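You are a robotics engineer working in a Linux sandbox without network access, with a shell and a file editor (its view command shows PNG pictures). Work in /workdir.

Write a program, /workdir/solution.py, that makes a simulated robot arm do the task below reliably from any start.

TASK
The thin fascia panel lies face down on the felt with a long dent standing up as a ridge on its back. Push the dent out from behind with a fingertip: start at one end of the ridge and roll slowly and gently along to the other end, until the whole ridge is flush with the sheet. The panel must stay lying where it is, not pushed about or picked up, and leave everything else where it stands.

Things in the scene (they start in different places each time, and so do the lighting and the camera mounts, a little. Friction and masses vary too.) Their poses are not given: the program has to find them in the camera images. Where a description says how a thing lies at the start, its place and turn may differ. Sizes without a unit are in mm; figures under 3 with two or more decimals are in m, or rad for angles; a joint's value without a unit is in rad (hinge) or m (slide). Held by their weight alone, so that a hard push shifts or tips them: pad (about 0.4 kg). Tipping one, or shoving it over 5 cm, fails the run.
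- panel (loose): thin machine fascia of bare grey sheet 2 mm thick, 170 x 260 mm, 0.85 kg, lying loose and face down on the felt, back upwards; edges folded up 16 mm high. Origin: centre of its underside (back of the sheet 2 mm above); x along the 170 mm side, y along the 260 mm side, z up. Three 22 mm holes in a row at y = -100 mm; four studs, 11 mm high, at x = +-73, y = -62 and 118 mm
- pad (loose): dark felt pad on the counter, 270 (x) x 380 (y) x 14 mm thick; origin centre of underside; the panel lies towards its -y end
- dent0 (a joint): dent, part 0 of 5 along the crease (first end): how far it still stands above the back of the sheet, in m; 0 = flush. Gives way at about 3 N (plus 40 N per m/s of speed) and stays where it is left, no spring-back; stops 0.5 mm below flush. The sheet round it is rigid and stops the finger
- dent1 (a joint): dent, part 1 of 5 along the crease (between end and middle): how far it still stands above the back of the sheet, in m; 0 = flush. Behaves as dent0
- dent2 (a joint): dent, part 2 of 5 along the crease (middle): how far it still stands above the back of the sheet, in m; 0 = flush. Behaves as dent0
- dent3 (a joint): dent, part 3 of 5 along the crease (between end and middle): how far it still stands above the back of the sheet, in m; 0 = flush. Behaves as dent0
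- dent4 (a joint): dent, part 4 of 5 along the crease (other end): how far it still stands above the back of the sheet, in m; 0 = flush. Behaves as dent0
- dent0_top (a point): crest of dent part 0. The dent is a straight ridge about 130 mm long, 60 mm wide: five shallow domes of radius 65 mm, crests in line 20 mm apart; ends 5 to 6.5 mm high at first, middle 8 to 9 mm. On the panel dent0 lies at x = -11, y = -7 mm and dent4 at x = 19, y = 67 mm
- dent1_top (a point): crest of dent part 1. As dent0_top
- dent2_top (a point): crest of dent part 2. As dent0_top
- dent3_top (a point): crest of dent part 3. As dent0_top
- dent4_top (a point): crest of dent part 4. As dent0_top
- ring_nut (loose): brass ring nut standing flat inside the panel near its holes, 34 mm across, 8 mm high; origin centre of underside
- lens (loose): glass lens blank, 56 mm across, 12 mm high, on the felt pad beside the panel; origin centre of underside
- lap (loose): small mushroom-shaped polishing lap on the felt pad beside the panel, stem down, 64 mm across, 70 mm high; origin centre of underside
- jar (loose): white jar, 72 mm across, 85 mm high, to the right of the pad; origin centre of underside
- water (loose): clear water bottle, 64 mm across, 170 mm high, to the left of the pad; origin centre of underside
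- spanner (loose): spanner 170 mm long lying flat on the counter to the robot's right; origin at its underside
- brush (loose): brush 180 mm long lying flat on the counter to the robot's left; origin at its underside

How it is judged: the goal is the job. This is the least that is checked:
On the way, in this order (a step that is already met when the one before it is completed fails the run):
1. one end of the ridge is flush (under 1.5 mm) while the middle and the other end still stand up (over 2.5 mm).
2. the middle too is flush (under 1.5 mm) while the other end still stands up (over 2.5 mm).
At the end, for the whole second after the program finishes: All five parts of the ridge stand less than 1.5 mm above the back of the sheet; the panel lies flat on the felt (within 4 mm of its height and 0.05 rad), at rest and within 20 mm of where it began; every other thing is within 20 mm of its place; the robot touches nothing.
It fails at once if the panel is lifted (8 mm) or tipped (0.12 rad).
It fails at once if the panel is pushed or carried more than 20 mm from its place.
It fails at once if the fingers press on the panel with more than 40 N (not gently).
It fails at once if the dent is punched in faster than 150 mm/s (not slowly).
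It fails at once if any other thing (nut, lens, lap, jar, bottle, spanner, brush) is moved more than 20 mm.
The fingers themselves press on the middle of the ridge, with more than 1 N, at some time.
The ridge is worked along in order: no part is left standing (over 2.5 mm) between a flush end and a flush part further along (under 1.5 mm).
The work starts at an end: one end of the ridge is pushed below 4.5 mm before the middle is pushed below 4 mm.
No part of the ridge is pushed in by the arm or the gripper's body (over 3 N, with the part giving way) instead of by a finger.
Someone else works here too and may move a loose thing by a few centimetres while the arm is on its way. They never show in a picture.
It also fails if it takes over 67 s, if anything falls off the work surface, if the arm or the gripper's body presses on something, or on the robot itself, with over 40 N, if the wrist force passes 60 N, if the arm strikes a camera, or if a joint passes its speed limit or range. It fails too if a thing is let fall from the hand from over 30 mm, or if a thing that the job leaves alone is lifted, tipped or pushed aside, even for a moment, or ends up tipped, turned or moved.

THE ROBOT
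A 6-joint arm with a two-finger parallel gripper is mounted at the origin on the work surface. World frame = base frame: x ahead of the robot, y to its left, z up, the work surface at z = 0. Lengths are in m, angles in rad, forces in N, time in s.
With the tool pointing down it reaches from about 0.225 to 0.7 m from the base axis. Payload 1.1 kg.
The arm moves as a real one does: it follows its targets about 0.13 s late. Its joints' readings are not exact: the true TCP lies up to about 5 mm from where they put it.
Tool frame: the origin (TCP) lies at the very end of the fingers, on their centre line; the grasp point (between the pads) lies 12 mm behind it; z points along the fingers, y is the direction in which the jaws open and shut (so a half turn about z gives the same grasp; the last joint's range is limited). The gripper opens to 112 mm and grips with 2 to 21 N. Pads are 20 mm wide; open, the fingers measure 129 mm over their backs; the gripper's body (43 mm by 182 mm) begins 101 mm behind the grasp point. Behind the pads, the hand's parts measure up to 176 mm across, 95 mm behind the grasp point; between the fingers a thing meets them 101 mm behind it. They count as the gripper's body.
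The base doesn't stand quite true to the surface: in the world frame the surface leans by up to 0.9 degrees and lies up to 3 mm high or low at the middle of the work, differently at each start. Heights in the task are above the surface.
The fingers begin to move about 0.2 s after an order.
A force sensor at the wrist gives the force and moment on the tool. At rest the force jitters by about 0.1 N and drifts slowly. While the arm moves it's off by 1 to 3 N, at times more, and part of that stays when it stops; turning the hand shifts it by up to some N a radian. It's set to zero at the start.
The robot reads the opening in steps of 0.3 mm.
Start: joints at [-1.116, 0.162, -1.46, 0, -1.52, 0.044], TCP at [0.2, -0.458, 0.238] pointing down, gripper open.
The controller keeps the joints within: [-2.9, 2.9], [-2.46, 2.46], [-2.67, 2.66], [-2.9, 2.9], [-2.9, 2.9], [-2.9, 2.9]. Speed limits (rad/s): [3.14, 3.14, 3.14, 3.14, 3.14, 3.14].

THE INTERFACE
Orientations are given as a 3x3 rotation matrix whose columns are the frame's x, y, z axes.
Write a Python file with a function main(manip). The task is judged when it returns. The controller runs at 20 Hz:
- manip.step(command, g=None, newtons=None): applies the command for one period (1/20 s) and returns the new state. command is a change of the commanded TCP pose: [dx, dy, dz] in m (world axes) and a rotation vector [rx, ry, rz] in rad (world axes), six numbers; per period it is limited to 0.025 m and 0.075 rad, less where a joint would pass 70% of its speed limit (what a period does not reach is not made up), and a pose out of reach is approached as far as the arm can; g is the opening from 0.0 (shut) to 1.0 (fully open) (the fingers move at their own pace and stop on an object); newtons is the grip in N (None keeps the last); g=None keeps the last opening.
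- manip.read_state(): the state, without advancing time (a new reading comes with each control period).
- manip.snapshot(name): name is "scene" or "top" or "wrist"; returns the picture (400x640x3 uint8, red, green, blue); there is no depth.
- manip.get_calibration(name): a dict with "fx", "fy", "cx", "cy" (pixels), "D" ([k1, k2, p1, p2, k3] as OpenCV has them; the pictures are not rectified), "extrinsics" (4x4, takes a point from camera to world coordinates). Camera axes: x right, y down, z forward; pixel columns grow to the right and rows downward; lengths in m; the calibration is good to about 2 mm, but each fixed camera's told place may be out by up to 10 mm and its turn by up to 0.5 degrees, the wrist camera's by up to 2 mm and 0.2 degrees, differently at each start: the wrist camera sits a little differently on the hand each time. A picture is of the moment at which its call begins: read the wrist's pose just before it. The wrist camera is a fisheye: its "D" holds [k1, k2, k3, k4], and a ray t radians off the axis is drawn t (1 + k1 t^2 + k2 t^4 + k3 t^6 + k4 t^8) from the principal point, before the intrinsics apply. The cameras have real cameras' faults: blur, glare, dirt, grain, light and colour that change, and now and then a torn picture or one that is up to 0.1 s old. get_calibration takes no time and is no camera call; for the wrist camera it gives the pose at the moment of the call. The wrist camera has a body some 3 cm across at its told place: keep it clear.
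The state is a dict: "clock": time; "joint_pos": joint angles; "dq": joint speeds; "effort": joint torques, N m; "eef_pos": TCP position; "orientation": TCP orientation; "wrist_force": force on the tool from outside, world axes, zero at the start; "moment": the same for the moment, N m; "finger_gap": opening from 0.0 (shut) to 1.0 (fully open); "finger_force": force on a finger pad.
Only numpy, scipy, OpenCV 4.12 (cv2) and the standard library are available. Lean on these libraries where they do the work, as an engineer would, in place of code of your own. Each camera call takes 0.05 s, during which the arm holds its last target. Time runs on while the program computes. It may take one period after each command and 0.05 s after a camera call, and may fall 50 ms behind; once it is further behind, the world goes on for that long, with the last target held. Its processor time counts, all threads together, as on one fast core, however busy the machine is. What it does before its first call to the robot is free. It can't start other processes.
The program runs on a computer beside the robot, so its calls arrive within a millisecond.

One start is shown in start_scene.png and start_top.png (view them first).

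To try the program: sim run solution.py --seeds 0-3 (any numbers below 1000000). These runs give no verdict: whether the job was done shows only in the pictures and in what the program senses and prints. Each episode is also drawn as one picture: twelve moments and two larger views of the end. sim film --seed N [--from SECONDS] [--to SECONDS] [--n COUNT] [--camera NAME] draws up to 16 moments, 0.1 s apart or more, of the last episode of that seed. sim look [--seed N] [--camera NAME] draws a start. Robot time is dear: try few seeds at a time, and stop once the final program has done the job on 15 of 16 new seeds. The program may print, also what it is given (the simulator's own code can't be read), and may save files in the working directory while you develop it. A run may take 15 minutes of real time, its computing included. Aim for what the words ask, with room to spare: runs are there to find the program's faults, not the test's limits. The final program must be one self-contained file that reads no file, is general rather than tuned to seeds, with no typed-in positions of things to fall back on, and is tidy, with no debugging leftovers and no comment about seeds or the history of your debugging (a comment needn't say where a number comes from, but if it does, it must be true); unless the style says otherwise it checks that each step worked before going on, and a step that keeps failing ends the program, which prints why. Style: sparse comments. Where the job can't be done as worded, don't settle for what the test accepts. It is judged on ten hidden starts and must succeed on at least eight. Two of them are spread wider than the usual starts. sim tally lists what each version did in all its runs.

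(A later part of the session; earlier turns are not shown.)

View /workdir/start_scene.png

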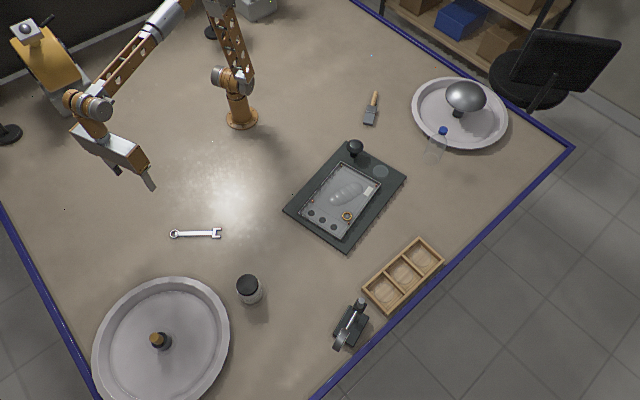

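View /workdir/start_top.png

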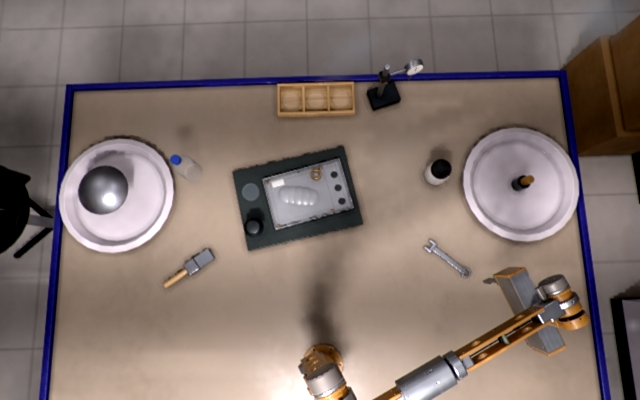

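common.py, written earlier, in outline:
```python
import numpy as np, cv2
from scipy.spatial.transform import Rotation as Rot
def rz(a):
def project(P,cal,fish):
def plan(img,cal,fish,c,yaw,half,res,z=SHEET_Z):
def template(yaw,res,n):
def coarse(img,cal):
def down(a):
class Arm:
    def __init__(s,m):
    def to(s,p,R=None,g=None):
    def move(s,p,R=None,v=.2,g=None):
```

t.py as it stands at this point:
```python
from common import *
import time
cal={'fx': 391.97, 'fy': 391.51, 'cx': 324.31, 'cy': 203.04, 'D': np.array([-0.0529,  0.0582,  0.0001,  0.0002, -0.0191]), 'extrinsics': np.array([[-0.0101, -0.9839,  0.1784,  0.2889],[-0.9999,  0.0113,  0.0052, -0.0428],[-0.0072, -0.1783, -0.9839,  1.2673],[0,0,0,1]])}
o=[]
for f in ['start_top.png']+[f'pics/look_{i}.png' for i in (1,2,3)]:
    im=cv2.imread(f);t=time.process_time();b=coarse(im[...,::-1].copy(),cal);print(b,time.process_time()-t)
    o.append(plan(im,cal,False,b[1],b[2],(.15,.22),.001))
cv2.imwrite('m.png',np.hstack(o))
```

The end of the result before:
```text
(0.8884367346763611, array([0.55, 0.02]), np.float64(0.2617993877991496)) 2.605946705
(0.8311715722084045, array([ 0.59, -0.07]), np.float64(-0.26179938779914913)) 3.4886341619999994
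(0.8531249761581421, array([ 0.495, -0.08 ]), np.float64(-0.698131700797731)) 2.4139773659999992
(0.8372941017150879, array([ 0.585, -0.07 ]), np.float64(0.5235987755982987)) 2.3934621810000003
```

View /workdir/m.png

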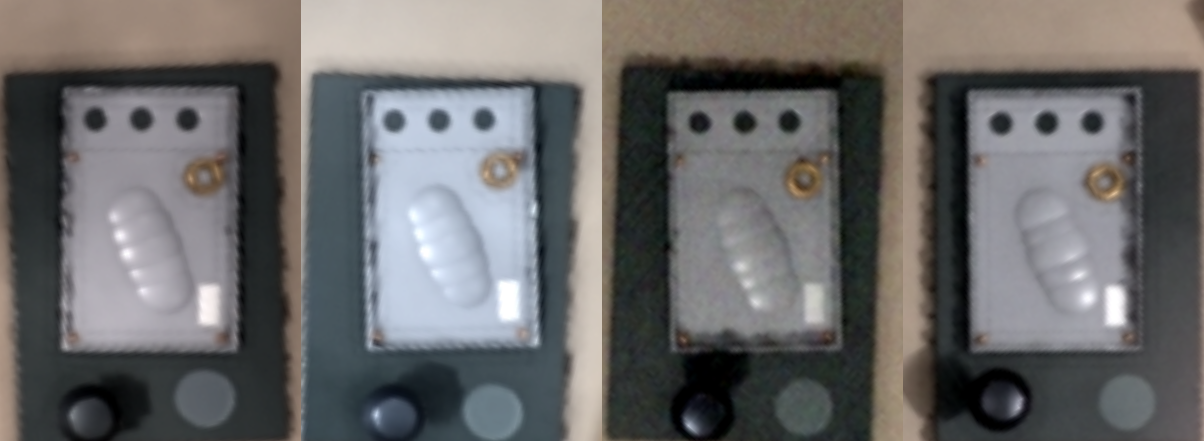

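```bash
cd /workdir; cat common.py > p1.py; cat >> p1.py <<'E'
import pickle,time
def main(m):
    np.set_printoptions(precision=4,suppress=True)
    a=Arm(m); shots=[]
    def shot(n):
        cal=m.get_calibration(n); shots.append((n,cal,m.snapshot(n),m.read_state())); return shots[-1][2],cal
    s,c,yaw=coarse(*shot("top")); print(s,c,yaw)
    W=lambda x,y,z: np.r_[c+rz(yaw)@[x,y],z]
    R=down(yaw)
    a.move(np.r_[c-rz(yaw)@[.04,0],.22],R,v=.35,g=0); a.wait(.5); shot("wrist"); shot("top"); shot("scene")
    a.move(np.r_[c-rz(yaw)@[.04,0],.12],R); a.wait(.5); shot("wrist")
    a.move(W(-.011,-.007,.06),R); a.wait(.5); shot("wrist")
    a.move(W(-.05,.075,.06),R);a.move(W(-.05,.075,.035),R); a.wait(.5); shot("wrist")
    f0=a.s["wrist_force"][2]
    while a.s["wrist_force"][2]-f0<10 and a.p[2]>0: a.to(a.p-[0,0,.0003])
    a.wait(1); shot("wrist"); shot("scene")
    for i in range(30): a.to(a.p+[0,0,.0003])
    a.move(a.p+[0,0,.05]); a.wait(.5)
    pickle.dump((shots,np.array(a.log),c,yaw),open(f"data/e1_{int(c[0]*1000)}_{int(yaw*100)}.pkl","wb"))
E
sim run p1.py --seeds 0-1; ls data pics
```

```text
seed 0: ran (16.21 s, 0.66 s of it while the program computed)
  peaks (forces smoothed over 0.04 s; joint_speed as a share of its limit): {'wrist_N': 13.33, 'joint_speed': 0.3}
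  printed:
    0.80760657787323 [ 0.49  -0.015] -0.08726646259971638
seed 1: ran (17.88 s, 0.98 s of it while the program computed)
  peaks (forces smoothed over 0.04 s; joint_speed as a share of its limit): {'wrist_N': 12.71, 'joint_speed': 0.25}
  printed:
    0.8471989631652832 [ 0.58 -0.05] -0.3490658503988655
seed 0 drawn, picture: /workdir/pics/film_3_0.png
seed 1 drawn, picture: /workdir/pics/film_3_1.png
2 run
data:
e1_490_-8.pkl
e1_580_-34.pkl

pics:
film_3_0.png
film_3_1.png
look_1.png
look_2.png
look_3.png
look_4.png
```

```bash
cd /workdir; cat > t.py <<'E'
from common import *
import pickle,glob
np.set_printoptions(precision=2,suppress=True,linewidth=200)
o=[];o2=[]
for f in sorted(glob.glob('data/e1*')):
    sh,L,c,yaw=pickle.load(open(f,'rb'))
    w=[s for s in sh if s[0]=='wrist']
    o.append(np.vstack([w[i][2] for i in (0,1,2,4)]))
    o2.append(np.hstack([plan(s[2],s[1],True,c,yaw,(.15,.2),.001) for s in w]))
    k=np.argmin(L[:,3])
    print(np.c_[L[:,0],L[:,1:7]*1000,L[:,7:10],L[:,13]][k-70:k+50:3])
cv2.imwrite('m.png',np.hstack(o)[...,::-1]);cv2.imwrite('m2.png',np.vstack(o2)[...,::-1])
E
python3 t.py; python3 -c "import matplotlib"
```

View /workdir/m.png

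View /workdir/m2.png

View /workdir/pics/film_3_0.png

```text
[[  7.96 446.73  64.07  31.4  446.2   60.28  35.11  -7.46  -2.55  -0.13   0.  ]
 [  8.11 446.73  64.07  30.5  446.21  60.29  34.22  -7.39  -2.66   0.08   0.  ]
 [  8.26 446.73  64.07  29.6  446.21  60.29  33.32  -7.18  -2.82  -0.03   0.  ]
 [  8.41 446.73  64.07  28.7  446.21  60.29  32.42  -7.58  -2.81   0.1    0.  ]
 [  8.56 446.73  64.07  27.8  446.21  60.29  31.52  -7.41  -2.81  -0.02   0.  ]
 [  8.71 446.73  64.07  26.9  446.21  60.3   30.62  -7.47  -3.01   0.22   0.  ]
 [  8.86 446.73  64.07  26.   446.22  60.27  29.73  -7.65  -2.68  -0.48   0.  ]
 [  9.01 446.73  64.07  25.1  446.22  60.27  28.83  -7.44  -2.72   0.21   0.  ]
 [  9.16 446.73  64.07  24.2  446.22  60.27  27.93  -7.36  -2.68   0.     0.  ]
 [  9.31 446.73  64.07  23.3  446.22  60.27  27.02  -7.51  -2.95  -0.12   0.  ]
 [  9.46 446.73  64.07  22.4  446.22  60.28  26.13  -7.52  -2.79   0.07   0.  ]
 [  9.61 446.73  64.07  21.5  446.21  60.28  25.22  -7.05  -2.86   0.32   0.  ]
 [  9.76 446.73  64.07  20.6  446.21  60.28  24.32  -7.33  -2.84  -0.03   0.  ]
 [  9.91 446.73  64.07  19.7  446.22  60.28  23.43  -7.61  -2.59  -0.2    0.  ]
 [ 10.06 446.73  64.07  18.8  446.21  60.28  22.52  -7.39  -2.31  -0.01   0.  ]
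 [ 10.21 446.73  64.07  17.9  446.21  60.28  21.62  -7.7   -2.48  -0.14   0.  ]
 [ 10.36 446.73  64.07  17.   446.21  60.29  20.72  -7.43  -2.98  -0.1    0.  ]
 [ 10.51 446.73  64.07  16.1  446.21  60.29  19.82  -7.39  -2.81   0.05   0.  ]
 [ 10.66 446.73  64.07  15.2  446.21  60.29  18.92  -7.13  -3.     0.13   0.  ]
 [ 10.81 446.73  64.07  14.3  446.21  60.29  18.02  -7.66  -2.99   0.06   0.  ]
 [ 10.96 446.73  64.07  13.4  446.21  60.29  17.12  -7.17  -2.65  -0.25   0.  ]
 [ 11.11 446.73  64.07  12.5  446.25  60.31  16.89  -8.84  -2.82   2.98   0.  ]
 [ 11.26 446.73  64.07  11.6  446.27  60.31  16.83 -10.59  -3.06   6.93   0.  ]
 [ 11.41 446.73  64.07  10.7  446.28  60.3   16.79 -11.68  -3.09   9.48   0.  ]
 [ 11.56 446.73  64.07  10.4  446.28  60.3   16.76 -12.81  -3.09  11.69   0.  ]
 [ 11.71 446.73  64.07  10.4  446.28  60.31  16.76 -13.01  -3.02  12.02   0.  ]
 [ 11.86 446.73  64.07  10.4  446.28  60.31  16.76 -12.98  -2.93  12.1    0.  ]
 [ 12.01 446.73  64.07  10.4  446.28  60.31  16.76 -12.97  -3.14  11.88   0.  ]
 [ 12.16 446.73  64.07  10.4  446.28  60.31  16.76 -13.02  -2.93  11.96   0.  ]
 [ 12.31 446.73  64.07  10.4  446.28  60.3   16.76 -13.06  -3.04  12.03   0.  ]
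 [ 12.46 446.73  64.07  10.4  446.28  60.31  16.76 -13.07  -2.99  11.92   0.  ]
 [ 12.71 446.73  64.07  11.3  446.28  60.31  16.76 -12.95  -3.02  12.01   0.  ]
 [ 12.86 446.73  64.07  12.2  446.28  60.31  16.77 -12.73  -3.    11.62   0.  ]
 [ 13.01 446.73  64.07  13.1  446.27  60.3   16.78 -11.38  -2.93  10.58   0.  ]
 [ 13.16 446.73  64.07  14.   446.25  60.3   16.8  -10.18  -2.71   8.9    0.  ]
 [ 13.31 446.73  64.07  14.9  446.24  60.3   16.83  -8.79  -2.53   6.43   0.  ]
 [ 13.46 446.73  64.07  15.8  446.21  60.29  16.87  -7.58  -2.31   4.18   0.  ]
 [ 13.61 446.73  64.07  16.7  446.19  60.27  16.94  -7.41  -2.51   1.21   0.  ]
 [ 13.76 446.73  64.07  17.6  444.28  59.91  17.46  -7.3   -2.81   0.03   0.  ]
 [ 13.91 446.73  64.07  18.5  443.96  59.84  19.    -7.77  -2.87   0.08   0.  ]]
[[  9.63 558.67  37.58  24.2  560.12  35.19  29.55   1.79   3.63   0.4    0.  ]
 [  9.78 558.67  37.58  23.3  560.12  35.2   28.65   1.89   3.44   0.73   0.  ]
 [  9.93 558.67  37.58  22.4  560.12  35.2   27.75   1.93   3.73   0.28   0.  ]
 [ 10.08 558.67  37.58  21.5  560.12  35.2   26.85   2.23   3.54   0.41   0.  ]
 [ 10.23 558.67  37.58  20.6  560.12  35.2   25.95   1.98   3.48   0.8    0.  ]
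 [ 10.38 558.67  37.58  19.7  560.12  35.2   25.05   2.11   3.46   0.44   0.  ]
 [ 10.53 558.67  37.58  18.8  560.12  35.21  24.15   2.01   3.48   0.24   0.  ]
 [ 10.68 558.67  37.58  17.9  560.12  35.21  23.25   1.74   3.32   0.48   0.  ]
 [ 10.83 558.67  37.58  17.   560.12  35.21  22.35   1.65   3.92   0.46   0.  ]
 [ 10.98 558.67  37.58  16.1  560.12  35.21  21.45   2.     3.52   0.58   0.  ]
 [ 11.13 558.67  37.58  15.2  560.12  35.21  20.55   1.9    3.74   0.34   0.  ]
 [ 11.28 558.67  37.58  14.3  560.12  35.22  19.65   1.94   3.74   0.45   0.  ]
 [ 11.43 558.67  37.58  13.4  560.12  35.22  18.75   1.68   3.38   0.18   0.  ]
 [ 11.58 558.67  37.58  12.5  560.12  35.22  17.85   1.81   3.61   0.42   0.  ]
 [ 11.73 558.67  37.58  11.6  560.12  35.18  16.95   1.94   3.33   0.32   0.  ]
 [ 11.88 558.67  37.58  10.7  560.12  35.19  16.05   1.63   3.71   0.61   0.  ]
 [ 12.03 558.67  37.58   9.8  560.12  35.19  15.15   2.21   3.43   0.45   0.  ]
 [ 12.18 558.67  37.58   8.9  560.12  35.19  14.25   1.85   3.63   0.54   0.  ]
 [ 12.33 558.67  37.58   8.   560.12  35.2   13.35   2.1    3.29   0.41   0.  ]
 [ 12.48 558.67  37.58   7.1  560.12  35.2   12.45   1.57   3.65   0.62   0.  ]
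 [ 12.63 558.67  37.58   6.2  560.16  35.2   12.28   0.73   3.64   3.18   0.  ]
 [ 12.78 558.67  37.58   5.3  560.18  35.2   12.22  -0.85   3.69   6.23   0.  ]
 [ 12.93 558.67  37.58   4.4  560.18  35.2   12.19  -1.72   3.8    8.18   0.  ]
 [ 13.08 558.67  37.58   3.5  560.19  35.2   12.16  -2.72   3.79  10.03   0.  ]
 [ 13.23 558.67  37.58   3.2  560.2   35.2   12.14  -3.44   3.65  11.51   0.  ]
 [ 13.38 558.67  37.58   3.2  560.2   35.21  12.14  -3.64   3.79  11.77   0.  ]
 [ 13.53 558.67  37.58   3.2  560.2   35.21  12.13  -3.67   3.67  11.88   0.  ]
 [ 13.68 558.67  37.58   3.2  560.2   35.21  12.14  -3.58   3.66  11.69   0.  ]
 [ 13.83 558.67  37.58   3.2  560.2   35.21  12.13  -3.59   3.57  11.75   0.  ]
 [ 13.98 558.67  37.58   3.2  560.2   35.21  12.13  -3.64   3.68  11.85   0.  ]
 [ 14.13 558.67  37.58   3.2  560.2   35.21  12.13  -3.74   3.71  11.7    0.  ]
 [ 14.38 558.67  37.58   4.1  560.2   35.21  12.13  -3.7    3.6   11.75   0.  ]
 [ 14.53 558.67  37.58   5.   560.2   35.21  12.13  -3.66   3.64  11.7    0.  ]
 [ 14.68 558.67  37.58   5.9  560.19  35.2   12.15  -2.6    3.74  10.93   0.  ]
 [ 14.83 558.67  37.58   6.8  560.17  35.2   12.15  -1.53   3.82  10.14   0.  ]
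 [ 14.98 558.67  37.58   7.7  560.16  35.2   12.16  -0.5    3.95   9.37   0.  ]
 [ 15.13 558.67  37.58   8.6  560.14  35.19  12.19   0.55   3.83   7.55   0.  ]
 [ 15.28 558.67  37.58   9.5  560.13  35.19  12.22   1.45   3.85   5.61   0.  ]
 [ 15.43 558.67  37.58  10.4  560.12  35.18  12.26   1.99   3.71   4.06   0.  ]
 [ 15.58 558.67  37.58  11.3  560.05  35.18  12.36   2.19   3.42   0.66   0.  ]]
Traceback (most recent call last):
  File "<string>", line 1, in <module>
    import matplotlib
ModuleNotFoundError: No module named 'matplotlib'
```

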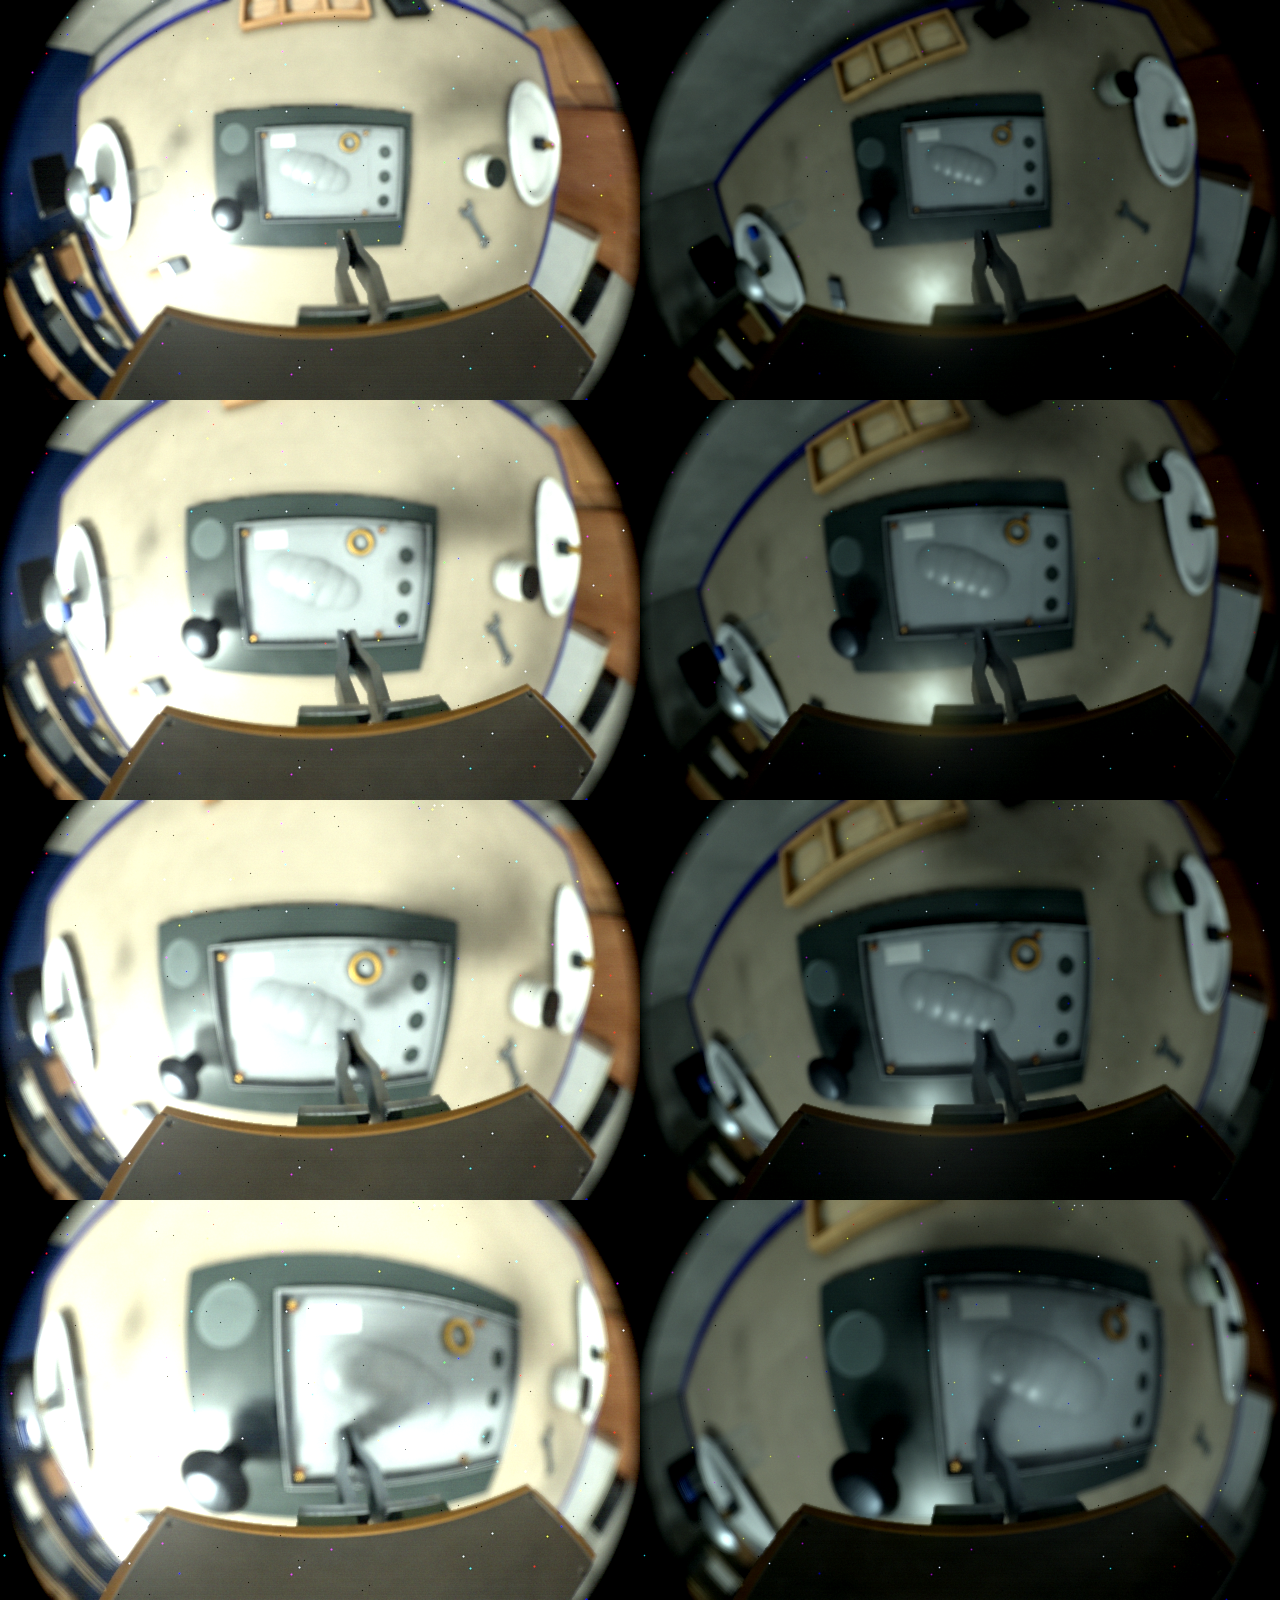

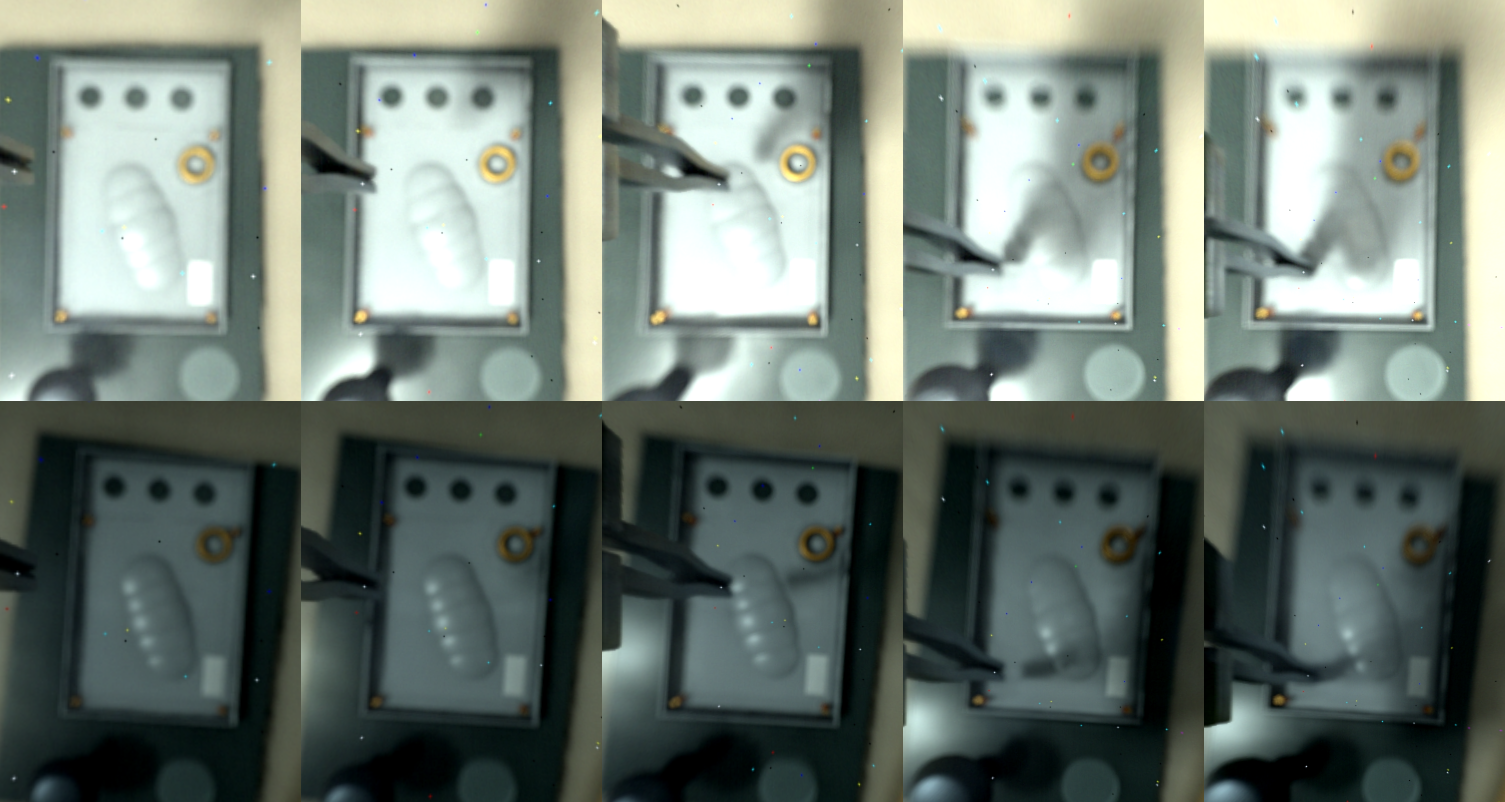

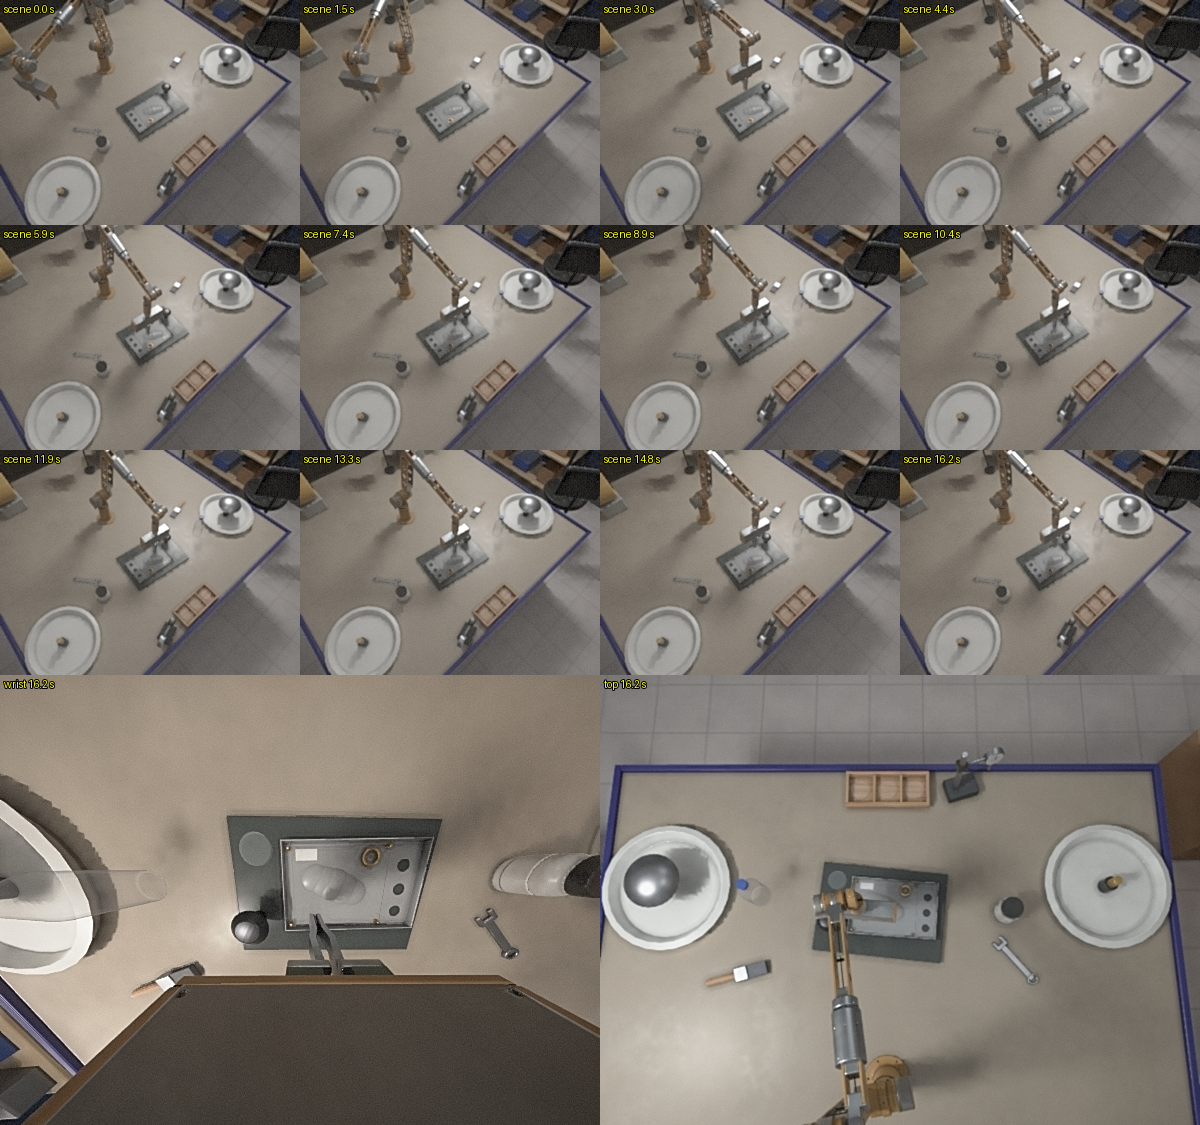

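```bash
cd /workdir; cat > vis.py <<'E'
import numpy as np, cv2
from scipy.ndimage import map_coordinates
from scipy.optimize import minimize
from scipy.spatial.transform import Rotation

SHEET_Z = 0.016
RIM_Z = 0.030
HALF = np.array([0.085, 0.130])
HOLES = np.array([[-0.045, -0.1], [0.0, -0.1], [0.045, -0.1]])
HOLE_R = 0.011


def rot2(angle):
    c, s = np.cos(angle), np.sin(angle)
    return np.array([[c, -s], [s, c]])


def wrap(angle):
    return (angle + np.pi) % (2 * np.pi) - np.pi


def on_panel(pose, xy):
    return np.asarray(xy) @ rot2(pose[2]).T + pose[:2]


def grid(half, res):
    nx, ny = np.round(np.asarray(half) / res).astype(int)
    return res * np.dstack(np.meshgrid(np.arange(-nx, nx + 1), np.arange(-ny, ny + 1)))


class Picture:
    def __init__(self, rgb, cal, fisheye):
        self.cal, self.fisheye = cal, fisheye
        grey = cv2.cvtColor(rgb, cv2.COLOR_RGB2GRAY)
        if fisheye:
            grey = cv2.medianBlur(grey, 3)
        self.level = cv2.GaussianBlur(np.log(grey.astype(np.float32) + 8), (0, 0), 0.7)

    def pixels(self, xy, z):
        cal = self.cal
        points = np.column_stack([xy, np.broadcast_to(z, len(xy))])
        frame = np.asarray(cal["extrinsics"])
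        local = ((points - frame[:3, 3]) @ frame[:3, :3])[:, None]
        k = np.array([[cal["fx"], 0, cal["cx"]], [0, cal["fy"], cal["cy"]], [0, 0, 1.0]])
        d = np.asarray(cal["D"], float)
        if self.fisheye:
            return cv2.fisheye.distortPoints(local[..., :2] / np.maximum(local[..., 2:], 1e-3), k, d)[:, 0]
        return cv2.projectPoints(local, np.zeros(3), np.zeros(3), k, d)[0][:, 0]

    def sample(self, xy, z):
        return map_coordinates(self.level, self.pixels(xy, z).T[::-1], order=1, mode="nearest")


def outline():
    points, normals = [], []
    for axis in (0, 1):
        for sign in (-1, 1):
            normal = sign * np.eye(2)[axis]
            along = np.outer(np.linspace(-0.9, 0.9, 24), HALF * np.eye(2)[1 - axis])
            points.append(normal * HALF + along)
            normals.append(np.tile(-normal, (24, 1)))
    turn = np.linspace(0, 2 * np.pi, 24, endpoint=False)
    ring = np.column_stack([np.cos(turn), np.sin(turn)])
    for hole in HOLES:
        points.append(hole + HOLE_R * ring)
        normals.append(ring)
    return np.vstack(points), np.vstack(normals), np.repeat([RIM_Z] * 4 + [SHEET_Z] * 3, 24)


EDGE, EDGE_NORMAL, EDGE_Z = outline()


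def edge_scores(picture, pose, width, dz=0.0):
    xy = on_panel(pose, np.vstack([EDGE + width * EDGE_NORMAL, EDGE - width * EDGE_NORMAL]))
    metal, felt = picture.sample(xy, np.tile(EDGE_Z, 2) + dz).reshape(2, -1)
    return np.tanh((metal - felt) / 0.4).reshape(7, -1).mean(axis=1)


def fit_edges(picture, pose, widths):
    unit = np.array([0.001, 0.001, 0.01, 0.001])
    x = np.append(pose, 0.0) / unit
    for width in widths:
        def cost(v):
            p = v * unit
            return (p[3] / 0.03) ** 2 - edge_scores(picture, p[:3], width, p[3]).mean()
        simplex = np.vstack([x, x + np.eye(4) * width / 0.001])
        x = minimize(cost, x, method="Nelder-Mead",
                     options={"initial_simplex": simplex, "xatol": 0.1, "fatol": 1e-3}).x
    p = x * unit
    return p[:3], edge_scores(picture, p[:3], widths[-1], p[3]), p[3]


def match_panel(picture, centre, radius, res=0.005):
    cells = grid(HALF + 0.02, res)
    template = np.clip(0.5 - (np.abs(cells) - HALF).max(axis=2) / res, 0, 1).astype(np.float32)
    cells = grid([radius + 0.15] * 2, res)
    plan = picture.sample(cells.reshape(-1, 2) + centre, SHEET_Z).reshape(cells.shape[:2])
    middle = len(plan) // 2
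    best = (-1.0, None)
    for degrees in range(-90, 90, 4):
        turn = cv2.getRotationMatrix2D((middle, middle), degrees, 1)
        turned = cv2.warpAffine(plan, turn, plan.shape, borderMode=cv2.BORDER_REPLICATE)
        _, score, _, corner = cv2.minMaxLoc(cv2.matchTemplate(turned, template, cv2.TM_CCOEFF_NORMED))
        if score > best[0]:
            offset = res * (np.array(corner) + np.array(template.shape[::-1]) // 2 - middle)
            yaw = np.radians(degrees)
            best = (score, np.append(centre + rot2(yaw) @ offset, yaw))
    return best


def find_panel(picture, centre, radius):
    match, guess = match_panel(picture, centre, radius)
    widths = (0.008, 0.004) if not picture.fisheye else (0.008, 0.004, 0.0025)
    fits = [fit_edges(picture, guess + [0, 0, flip], widths) for flip in (0, np.pi)]
    pose, scores, dz = max(fits, key=lambda fit: fit[1].mean())
    return pose, scores, dz, match, guess, [f[1].mean() for f in fits]
E
cat > t.py <<'E'
from vis import *
from common import plan
import pickle,glob,time
np.set_printoptions(precision=3,suppress=True,linewidth=200)
o=[]
for f in sorted(glob.glob('data/e1*')):
    sh,L,c,yaw=pickle.load(open(f,'rb'));r=[]
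    for n,cal,im,s in sh[:7]:
        if n=='scene':continue
        t=time.process_time()
        P=Picture(im,cal,n=='wrist')
        res=find_panel(P,c if n=='wrist' else np.array([.48,0]),.08 if n=='wrist' else .35)
        print(n,res[0]*[1000,1000,57.3],res[1],round(res[2]*1000,1),round(res[3],2),res[4]*[1000,1000,57.3],np.array(res[5]),round(time.process_time()-t,2))
        v=plan(im,cal,n=='wrist',res[0][:2],res[0][2],(.11,.16),.001)
        for p in [(-11,-7),(19,67),(-45,-100),(0,-100),(45,-100),(73,118),(-73,118),(73,-62),(-73,-62)]: cv2.circle(v,(110+p[0],160+p[1]),2,(255,0,0),-1)
        r.append(v)
    o.append(np.hstack(r))
cv2.imwrite('m.png',np.vstack(o)[...,::-1])
E
python3 t.py
```

View /workdir/m.png

```text
top [488.264 -15.251  -6.073] [0.883 0.624 0.99  0.437 0.92  0.958 0.965] 0.7 0.81 [493.35  -16.486  -6.   ] [0.825 0.434] 0.52
wrist [477.41  -15.701  -4.812] [0.391 0.696 0.655 0.425 0.704 0.676 0.666] 2.8 0.88 [479.532 -18.927  -6.   ] [0.602 0.307] 0.35
top [490.41  -18.55   -8.173] [0.707 0.473 0.986 0.265 0.953 0.53  0.161] 0.3 0.72 [493.35  -16.486  -6.   ] [0.582 0.407] 0.25
wrist [477.918 -16.392  -4.884] [0.418 0.744 0.679 0.429 0.74  0.698 0.755] 2.9 0.78 [484.829 -19.822  -2.   ] [0.637 0.384] 0.28
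wrist [478.31  -16.531  -4.801] [0.233 0.77  0.558 0.181 0.735 0.791 0.767] 2.9 0.63 [479.009 -23.9    -6.   ] [0.576 0.373] 0.29
wrist [479.107 -17.517  -4.859] [ 0.365  0.626 -0.216  0.78   0.525  0.539  0.549] 1.9 0.6 [485.027 -14.477  -6.   ] [0.453 0.262] 0.27
top [574.878 -50.499 -17.606] [0.831 0.914 0.937 0.861 0.887 0.91  0.919] 0.2 0.88 [579.981 -48.258 -18.001] [0.894 0.504] 0.24
wrist [581.21  -62.452 -16.844] [0.478 0.889 0.056 0.762 0.857 0.863 0.845] -0.5 0.79 [586.42  -62.601 -18.001] [0.679 0.321] 0.32
top [574.694 -50.491 -17.607] [0.749 0.335 0.956 0.622 0.893 0.912 0.91 ] 0.2 0.65 [575.833 -49.659 -14.001] [0.768 0.51 ] 0.25
wrist [581.776 -63.374 -17.055] [ 0.407  0.902 -0.268  0.776  0.883  0.892  0.856] -0.5 0.76 [587.965 -57.845 -18.001] [0.635 0.247] 0.28
wrist [581.599 -64.435 -16.697] [ 0.187  0.867 -0.314  0.755  0.856  0.874  0.837] -0.5 0.66 [587.965 -57.845 -18.001] [0.58  0.342] 0.28
wrist [582.734 -64.44  -17.164] [ 0.578  0.815 -0.311  0.744  0.73   0.748  0.698] -1.0 0.67 [589.511 -53.09  -18.001] [0.572 0.337] 0.29
```

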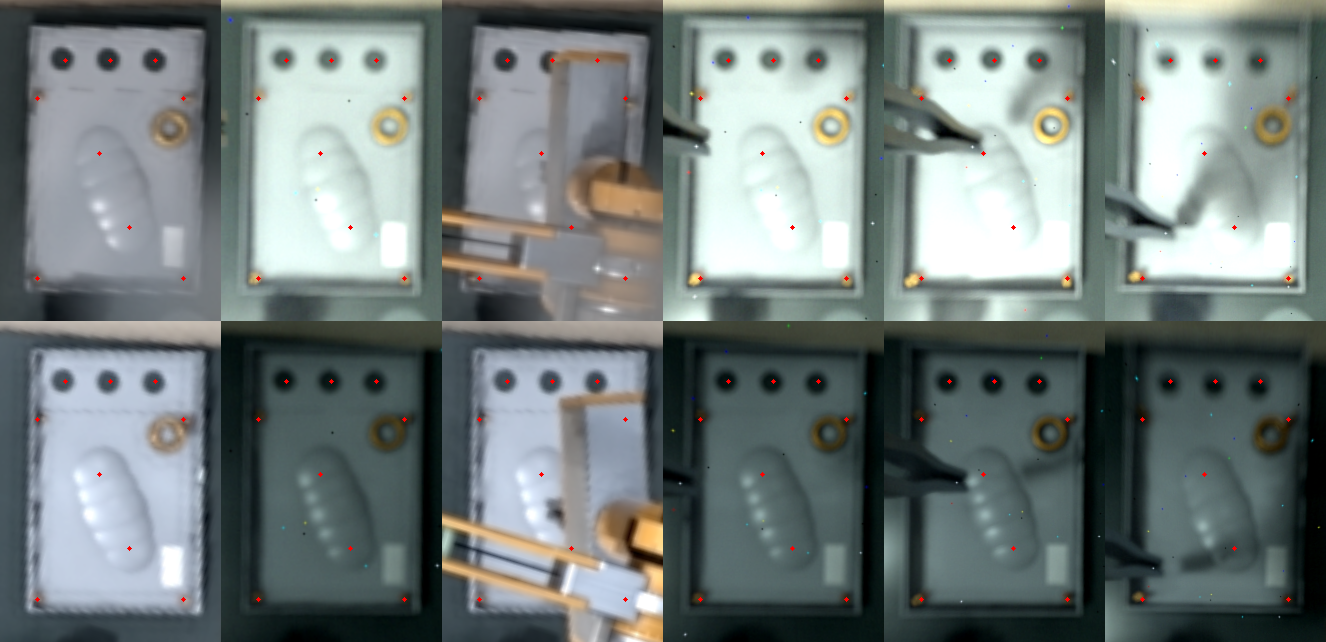

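```bash
cd /workdir; cat vis.py > p2.py; sed -n '/^def down/,$p' common.py >> p2.py; cat >> p2.py <<'E'
Rot=Rotation
import pickle
def main(m):
    np.set_printoptions(precision=2,suppress=True,linewidth=200)
    a=Arm(m); shots=[]
    def shot(n):
        cal=m.get_calibration(n); shots.append((n,cal,m.snapshot(n),m.read_state())); return Picture(shots[-1][2],cal,n=="wrist")
    P=find_panel(shot("top"),np.array([.48,0]),.35)[0]
    W=lambda x,y,z: np.r_[on_panel(P,[x,y]),z]
    R=down(P[2]-.385)
    a.move(W(-.05,0,.2),R,v=.35,g=0); a.move(W(-.05,0,.14)); a.wait(.4)
    r=find_panel(shot("wrist"),P[:2],.08);P=r[0];print(P*[1000,1000,57.3],r[1])
    view=a.p.copy()
    a.move(W(-.011,-.007,.034),v=.12); a.wait(.3)
    f0=a.s["wrist_force"].copy(); n0=len(a.log)
    while a.s["wrist_force"][2]-f0[2]<11 and a.p[2]>0: a.to(a.p-[0,0,.0003])
    a.wait(.3)
    d=(W(.019,.067,0)-W(-.011,-.007,0))/.08
    while a.s["wrist_force"][2]-f0[2]>8: a.to(a.p+[0,0,.0002])
    for i in range(170):
        a.to(a.p+d*.0005+[0,0,np.clip((a.s["wrist_force"][2]-f0[2]-7.5)*3e-5,-.0002,.0002)])
    a.wait(.3)
    L=np.array(a.log[n0:]); e=np.cross([0,0,1],d); o=W(-.011,-.007,0)
    print(np.c_[L[:,0],(L[:,1:4]-o)@d*1000,L[:,3]*1000,(L[:,4:7]-o)@np.c_[d,e]*1000,L[:,6]*1000,(L[:,7:10]-f0)@np.c_[d,e,[0,0,1]],L[:,13]*112][25::6])
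    a.move(a.p+[0,0,.04],v=.06); a.move(view); a.wait(.4)
    r=find_panel(shot("wrist"),P[:2],.08);print(r[0]*[1000,1000,57.3],r[1])
    pickle.dump((shots,np.array(a.log),P),open(f"data/e2_{int(P[0]*1000)}_{int(P[2]*100)}.pkl","wb"))
E
sim run p2.py --seeds 2-4
```

```text
seed 2: ran (23.8 s, 0.4 s of it while the program computed)
  peaks (forces smoothed over 0.04 s; joint_speed as a share of its limit): {'wrist_N': 15.46, 'joint_speed': 0.29}
  printed:
    [485.67 -77.77 -39.69] [0.41 0.81 0.84 0.16 0.8  0.77 0.74]
    [[  6.22   0.    26.2   -2.24  -3.12  29.92  -0.05   0.01   0.04   0.34]
     [  6.52   0.    24.4   -2.24  -3.11  28.12  -0.2   -0.11   0.05   0.34]
     [  6.82   0.    22.6   -2.24  -3.11  26.32   0.55  -0.03   0.24   0.34]
     [  7.12   0.    20.8   -2.23  -3.1   24.52   0.22  -0.01   0.21   0.34]
     [  7.42   0.    19.    -2.25  -3.12  22.72  -0.07  -0.03   0.02   0.34]
     [  7.72   0.    17.2   -2.24  -3.12  20.92  -0.14   0.05  -0.25   0.34]
     [  8.02   0.    15.4   -2.24  -3.11  19.12  -0.15   0.04   0.32   0.34]
     [  8.32   0.    13.6   -2.17  -3.15  17.68  -0.46   0.62   1.7    0.34]
     [  8.62   0.    11.8   -2.11  -3.21  17.06  -2.19   1.83   5.74   0.34]
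     [  8.92   0.    10.    -2.11  -3.19  15.34  -2.12   2.     6.06   0.34]
     [  9.22   0.     8.2   -2.11  -3.17  13.53  -1.89   1.95   5.7    0.34]
     [  9.52   0.     6.4   -2.1   -3.17  12.19  -2.78   2.57   8.34   0.34]
     [  9.82   0.     5.2   -2.08  -3.18  12.12  -4.32   4.06  12.47   0.34]
     [ 10.12   0.     5.6   -2.08  -3.18  12.11  -4.42   4.1   13.01   0.34]
     [ 10.42   0.     6.8   -2.08  -3.18  12.11  -4.32   4.12  12.91   0.34]
     [ 10.72   0.     8.    -2.1   -3.17  12.13  -2.93   3.16  11.37   0.34]
     [ 11.02   0.     9.2   -2.11  -3.16  12.15  -1.79   2.04   9.06   0.34]
     [ 11.32   1.49   9.77  -2.13  -3.15  12.2   -0.78   1.06   5.94   0.34]
     [ 11.62   4.48   9.38  -2.08  -3.14  12.2   -3.14   2.14   6.94   0.34]
     [ 11.92   7.47   9.58  -2.03  -3.14  12.17  -6.21   3.51  10.4    0.34]
     [ 12.22  10.46  10.01  -0.44  -4.09  12.19  -5.98   2.68   9.12   0.34]
     [ 12.52  13.45  10.41   0.34  -4.4   12.2   -9.02   2.57  10.5    0.34]
     [ 12.82  16.44  11.04   1.37  -4.71  12.24 -10.06   2.73  10.8    0.34]
     [ 13.12  19.43  11.4    5.    -5.51  12.32  -8.35   1.09   7.95   0.34]
     [ 13.42  22.42  11.42   8.18  -5.87  12.34  -8.55   0.68   7.4    0.34]
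     [ 13.72  25.4   11.24  14.84  -6.17  12.59  -4.02  -0.54   3.01   0.34]
     [ 14.02  28.39  10.37  24.64  -3.99  13.66  -2.66  -0.58   2.72   0.34]
     [ 14.32  31.38   9.74  26.19  -3.57  13.18  -5.7   -0.56   5.84   0.34]
     [ 14.62  34.37   9.52  26.39  -3.53  12.37  -8.87  -0.19   8.13   0.34]
     [ 14.92  37.36   9.66  28.89  -3.45  12.38  -9.34   0.36   8.01   0.34]
     [ 15.22  40.35   9.44  35.92  -3.04  12.51  -3.6    0.07   3.61   0.34]
     [ 15.52  43.34   8.98  39.57  -2.88  12.4   -5.26   0.31   6.1    0.34]
     [ 15.82  46.33   8.65  43.72  -3.02  12.45  -4.15   0.59   6.2    0.34]
     [ 16.12  49.31   8.51  45.3   -3.07  12.42  -6.81   0.57   8.24   0.34]
     [ 16.42  52.3    8.81  45.69  -3.09  12.41  -9.46   0.8   10.44   0.34]
     [ 16.72  55.29   9.35  47.22  -3.24  12.43 -10.58   0.72  10.02   0.34]
     [ 17.02  58.28   9.67  53.31  -3.51  12.61  -2.94  -0.4    4.48   0.34]
     [ 17.32  61.27   9.15  57.88  -3.12  12.5   -4.62   0.21   5.74   0.34]
     [ 17.62  64.26   8.81  61.64  -3.08  12.52  -3.98  -0.19   5.81   0.34]
     [ 17.92  67.25   8.49  64.92  -3.12  12.54  -4.63   0.02   6.28   0.34]
     [ 18.22  70.24   8.32  67.88  -3.2   12.53  -4.27   0.08   6.71   0.34]
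     [ 18.52  73.22   8.19  71.    -3.29  12.52  -3.91   0.67   6.03   0.34]
     [ 18.82  76.21   7.95  74.49  -3.37  12.54  -3.84   0.34   6.66   0.34]
     [ 19.12  79.2    7.78  77.52  -3.44  12.53  -4.22  -0.11   7.06   0.34]
     [ 19.42  82.19   7.7   80.34  -3.51  12.52  -4.57   0.15   6.78   0.34]
     [ 19.72  84.68   7.66  83.25  -3.58  12.56  -4.84  -0.25   7.35   0.34]]
    [485.81 -77.77 -39.65] [0.41 0.83 0.84 0.16 0.79 0.76 0.73]
seed 3: ran (24.9 s, 0.5 s of it while the program computed)
  peaks (forces smoothed over 0.04 s; joint_speed as a share of its limit): {'wrist_N': 13.36, 'joint_speed': 0.26}
  printed:
    [557.82 -36.57  31.07] [1.   0.7  0.93 0.82 0.87 0.88 0.85]
    [[ 6.4   0.   26.2  -1.74  1.44 31.73  0.38 -0.36 -0.28  0.34]
     [ 6.7   0.   24.4  -1.7   1.63 29.79  0.42  0.05  0.15  0.34]
     [ 7.    0.   22.6  -1.7   1.66 27.97 -0.03 -0.22  0.01  0.34]
     [ 7.3   0.   20.8  -1.69  1.66 26.17 -0.05 -0.07 -0.12  0.34]
     [ 7.6   0.   19.   -1.69  1.66 24.36 -0.08  0.08  0.14  0.34]
     [ 7.9   0.   17.2  -1.69  1.66 22.56 -0.01  0.28  0.43  0.34]
     [ 8.2   0.   15.4  -1.69  1.66 20.76 -0.11  0.3  -0.1   0.34]
     [ 8.5   0.   13.6  -1.69  1.66 18.97 -0.04 -0.02  0.1   0.34]
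     [ 8.8   0.   11.8  -1.7   1.66 17.36  0.25  0.06  0.67  0.34]
     [ 9.1   0.   10.   -1.7   1.65 16.84  0.58  0.    3.66  0.34]
     [ 9.4   0.    8.2  -1.69  1.62 15.66  0.78  1.73  6.17  0.34]
     [ 9.7   0.    6.4  -1.69  1.6  13.89  0.71  1.67  6.12  0.34]
     [10.    0.    4.6  -1.69  1.58 12.1   0.79  1.57  5.89  0.34]
     [10.3   0.    2.8  -1.69  1.56 11.4   1.18  2.96  9.21  0.34]
     [10.6   0.    1.9  -1.69  1.55 11.36  1.78  4.36 12.19  0.34]
     [10.9   0.    2.5  -1.69  1.55 11.36  1.65  4.5  12.19  0.34]
     [11.2   0.    3.7  -1.69  1.56 11.36  1.73  4.02 11.99  0.34]
     [11.5   0.    4.9  -1.69  1.57 11.37  1.41  2.7  10.74  0.34]
     [11.8   0.    6.1  -1.69  1.58 11.38  1.07  1.36  9.61  0.34]
     [12.1   0.5   7.11 -1.69  1.6  11.41  0.61  0.21  7.58  0.34]
     [12.4   3.49  6.95 -1.66  1.61 11.44  0.02  0.05  5.8   0.34]
     [12.7   6.48  6.59 -1.63  1.63 11.45 -0.44  0.22  5.39  0.34]
     [13.    9.46  6.23 -1.5   1.62 11.47 -2.76  0.63  5.64  0.34]
     [13.3  12.45  5.92 -0.77  1.52 11.47 -4.52  1.41  5.9   0.34]
     [13.6  15.44  5.68  0.33  1.32 11.5  -6.1   1.21  5.76  0.34]
     [13.9  18.43  5.46  1.16  1.12 11.55 -7.51  1.49  6.32  0.34]
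     [14.2  21.42  5.3   3.93  0.49 11.58 -7.35  1.12  5.96  0.34]
     [14.5  24.41  5.07  6.85  0.05 11.57 -7.34  0.71  6.34  0.34]
     [14.8  27.4   4.9  11.17 -0.36 11.57 -5.6   0.56  6.87  0.34]
     [15.1  30.39  4.79 14.92 -0.68 11.56 -5.58  0.53  7.42  0.34]
     [15.4  33.37  4.72 17.9  -0.86 11.55 -5.18  0.13  6.68  0.34]
     [15.7  36.36  4.63 21.47 -1.04 11.56 -5.2  -0.27  7.23  0.34]
     [16.   39.35  4.56 22.6  -1.08 11.6  -7.75  0.05  6.97  0.34]
     [16.3  42.34  4.45 24.49 -1.11 11.62 -8.14  0.33  7.53  0.34]
     [16.6  45.33  4.39 27.35 -1.18 11.62 -7.71  0.54  7.13  0.34]
     [16.9  48.32  4.35 32.07 -1.37 11.62 -5.25  0.45  7.3   0.34]
     [17.2  51.31  4.38 35.52 -1.51 11.61 -5.54 -0.05  7.44  0.34]
     [17.5  54.3   4.34 38.68 -1.59 11.6  -5.37  0.37  7.29  0.34]
     [17.8  57.28  4.37 42.27 -1.71 11.61 -4.9   0.03  8.    0.34]
     [18.1  60.27  4.4  44.15 -1.75 11.64 -6.94  0.52  7.38  0.34]
     [18.4  63.26  4.38 45.41 -1.71 11.67 -8.3   0.27  7.4   0.34]
     [18.7  66.25  4.36 48.35 -1.7  11.67 -7.19  0.45  7.    0.34]
     [19.   69.24  4.38 53.35 -1.84 11.66 -5.81  0.29  7.82  0.34]
     [19.3  72.23  4.41 56.55 -1.91 11.65 -5.94 -0.03  7.76  0.34]
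     [19.6  75.22  4.44 60.19 -1.97 11.65 -5.25  0.04  7.91  0.34]
     [19.9  78.21  4.51 63.47 -2.03 11.66 -4.79  0.12  7.92  0.34]
     [20.2  81.19  4.54 66.56 -2.06 11.67 -4.99  0.15  7.39  0.34]
     [20.5  84.18  4.54 69.72 -2.1  11.67 -4.73  0.46  8.27  0.34]
     [20.8  84.68  4.56 71.97 -2.14 11.67 -4.48  0.21  7.87  0.34]]
    [557.88 -36.54  31.06] [1.   0.67 0.93 0.81 0.88 0.87 0.85]
seed 4: ran (23.25 s, 0.35 s of it while the program computed)
  peaks (forces smoothed over 0.04 s; joint_speed as a share of its limit): {'wrist_N': 14.83, 'joint_speed': 0.28}
  printed:
    [500.38 -39.43 -43.99] [ 0.59  0.71 -0.1   0.86  0.73  0.82  0.8 ]
    [[ 6.42  0.   26.2   0.42 -1.97 29.94 -0.04 -0.41  0.12  0.34]
     [ 6.72  0.   24.4   0.43 -1.97 28.14 -0.11 -0.1   0.05  0.34]
     [ 7.02  0.   22.6   0.43 -1.96 26.34  0.2  -0.3   0.22  0.34]
     [ 7.32  0.   20.8   0.43 -1.96 24.54  0.22 -0.34  0.58  0.34]
     [ 7.62  0.   19.    0.43 -1.96 22.74 -0.16 -0.04  0.32  0.34]
     [ 7.92  0.   17.2   0.53 -2.03 21.74 -0.98  0.95  3.78  0.34]
     [ 8.22  0.   15.4   0.55 -2.05 20.6  -2.41  1.25  6.23  0.34]
     [ 8.52  0.   13.6   0.52 -2.04 18.8  -3.01  1.46  6.14  0.34]
     [ 8.82  0.   11.8   0.49 -2.03 16.98 -2.52  1.18  6.24  0.34]
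     [ 9.12  0.   10.    0.5  -2.04 16.4  -4.03  1.73 10.4   0.34]
     [ 9.42  0.    9.7   0.51 -2.04 16.37 -4.9   2.51 12.41  0.34]
     [ 9.72  0.   10.7   0.51 -2.04 16.36 -4.96  2.49 12.51  0.34]
     [10.02  0.   11.9   0.51 -2.04 16.37 -4.09  1.93 11.58  0.34]
     [10.32  0.   13.1   0.49 -2.03 16.39 -2.74  1.32 10.22  0.34]
     [10.62  0.   14.3   0.47 -2.02 16.42 -1.4   0.51  7.7   0.34]
     [10.92  2.99 14.04  0.49 -2.01 16.46 -1.96 -0.06  4.69  0.34]
     [11.22  5.98 13.89  1.05 -2.17 16.4  -5.28  1.17  8.16  0.34]
     [11.52  8.97 14.16  1.64 -2.28 16.38 -7.96  1.49 10.    0.34]
     [11.82 11.96 14.73  2.86 -2.49 16.39 -9.27  0.99 10.45  0.34]
     [12.12 14.94 15.04  6.84 -2.94 16.43 -7.49  0.18  7.89  0.34]
     [12.42 17.93 15.08 10.08 -3.06 16.33 -7.23  0.09  7.12  0.34]
     [12.72 20.92 14.61 17.62 -2.5  16.66 -3.12  0.05  3.18  0.34]
     [13.02 23.91 13.8  24.13 -1.16 17.15 -1.95  0.1   3.43  0.34]
     [13.32 26.9  13.04 25.52 -1.26 16.35 -4.19  1.04  5.6   0.34]
     [13.62 29.89 12.97 25.7  -1.34 16.21 -7.57  2.63  8.67  0.34]
     [13.92 32.88 13.17 27.82 -2.09 16.12 -7.68  1.46  8.06  0.34]
     [14.22 35.86 13.23 32.07 -2.98 16.19 -4.17  0.18  4.76  0.34]
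     [14.52 38.85 12.64 37.66 -2.78 16.08 -3.66 -0.74  4.86  0.34]
     [14.82 41.84 12.22 41.65 -2.49 16.02 -3.75 -0.52  5.03  0.34]
     [15.12 44.83 11.88 44.98 -2.47 16.01 -3.7   0.12  5.73  0.34]
     [15.42 47.82 11.69 46.61 -2.45 15.91 -6.06 -0.07  8.37  0.34]
     [15.72 50.81 11.99 47.   -2.46 15.85 -9.09  0.18 10.36  0.34]
     [16.02 53.8  12.43 49.91 -2.61 15.81 -8.64 -0.1   8.49  0.34]
     [16.32 56.79 12.22 55.85 -2.51 15.85 -4.63 -0.35  5.62  0.34]
     [16.62 59.77 11.95 58.8  -2.45 15.75 -4.54 -0.7   6.09  0.34]
     [16.92 62.76 11.72 62.4  -2.46 15.77 -4.2  -0.26  6.31  0.34]
     [17.22 65.75 11.48 65.94 -2.47 15.74 -3.91 -0.09  6.45  0.34]
     [17.52 68.74 11.28 69.18 -2.49 15.67 -3.45  0.28  6.    0.34]
     [17.82 71.73 11.06 72.54 -2.51 15.61 -3.41 -0.33  6.15  0.34]
     [18.12 74.72 10.82 75.55 -2.51 15.56 -2.86 -0.33  6.45  0.34]
     [18.42 77.71 10.57 78.72 -2.54 15.49 -3.78 -0.46  6.64  0.34]
     [18.72 80.7  10.45 81.16 -2.57 15.46 -4.47 -0.02  7.37  0.34]
     [19.02 83.68 10.42 84.46 -2.66 15.44 -3.72 -0.06  7.01  0.34]
     [19.32 84.68 10.39 86.47 -2.65 15.41 -4.02 -0.14  7.16  0.34]]
    [500.27 -39.34 -43.97] [ 0.59  0.7  -0.1   0.88  0.74  0.82  0.81]
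seed 2 drawn, picture: /workdir/pics/film_6_2.png
seed 3 drawn, picture: /workdir/pics/film_6_3.png
seed 4 drawn, picture: /workdir/pics/film_6_4.png
3 run
```

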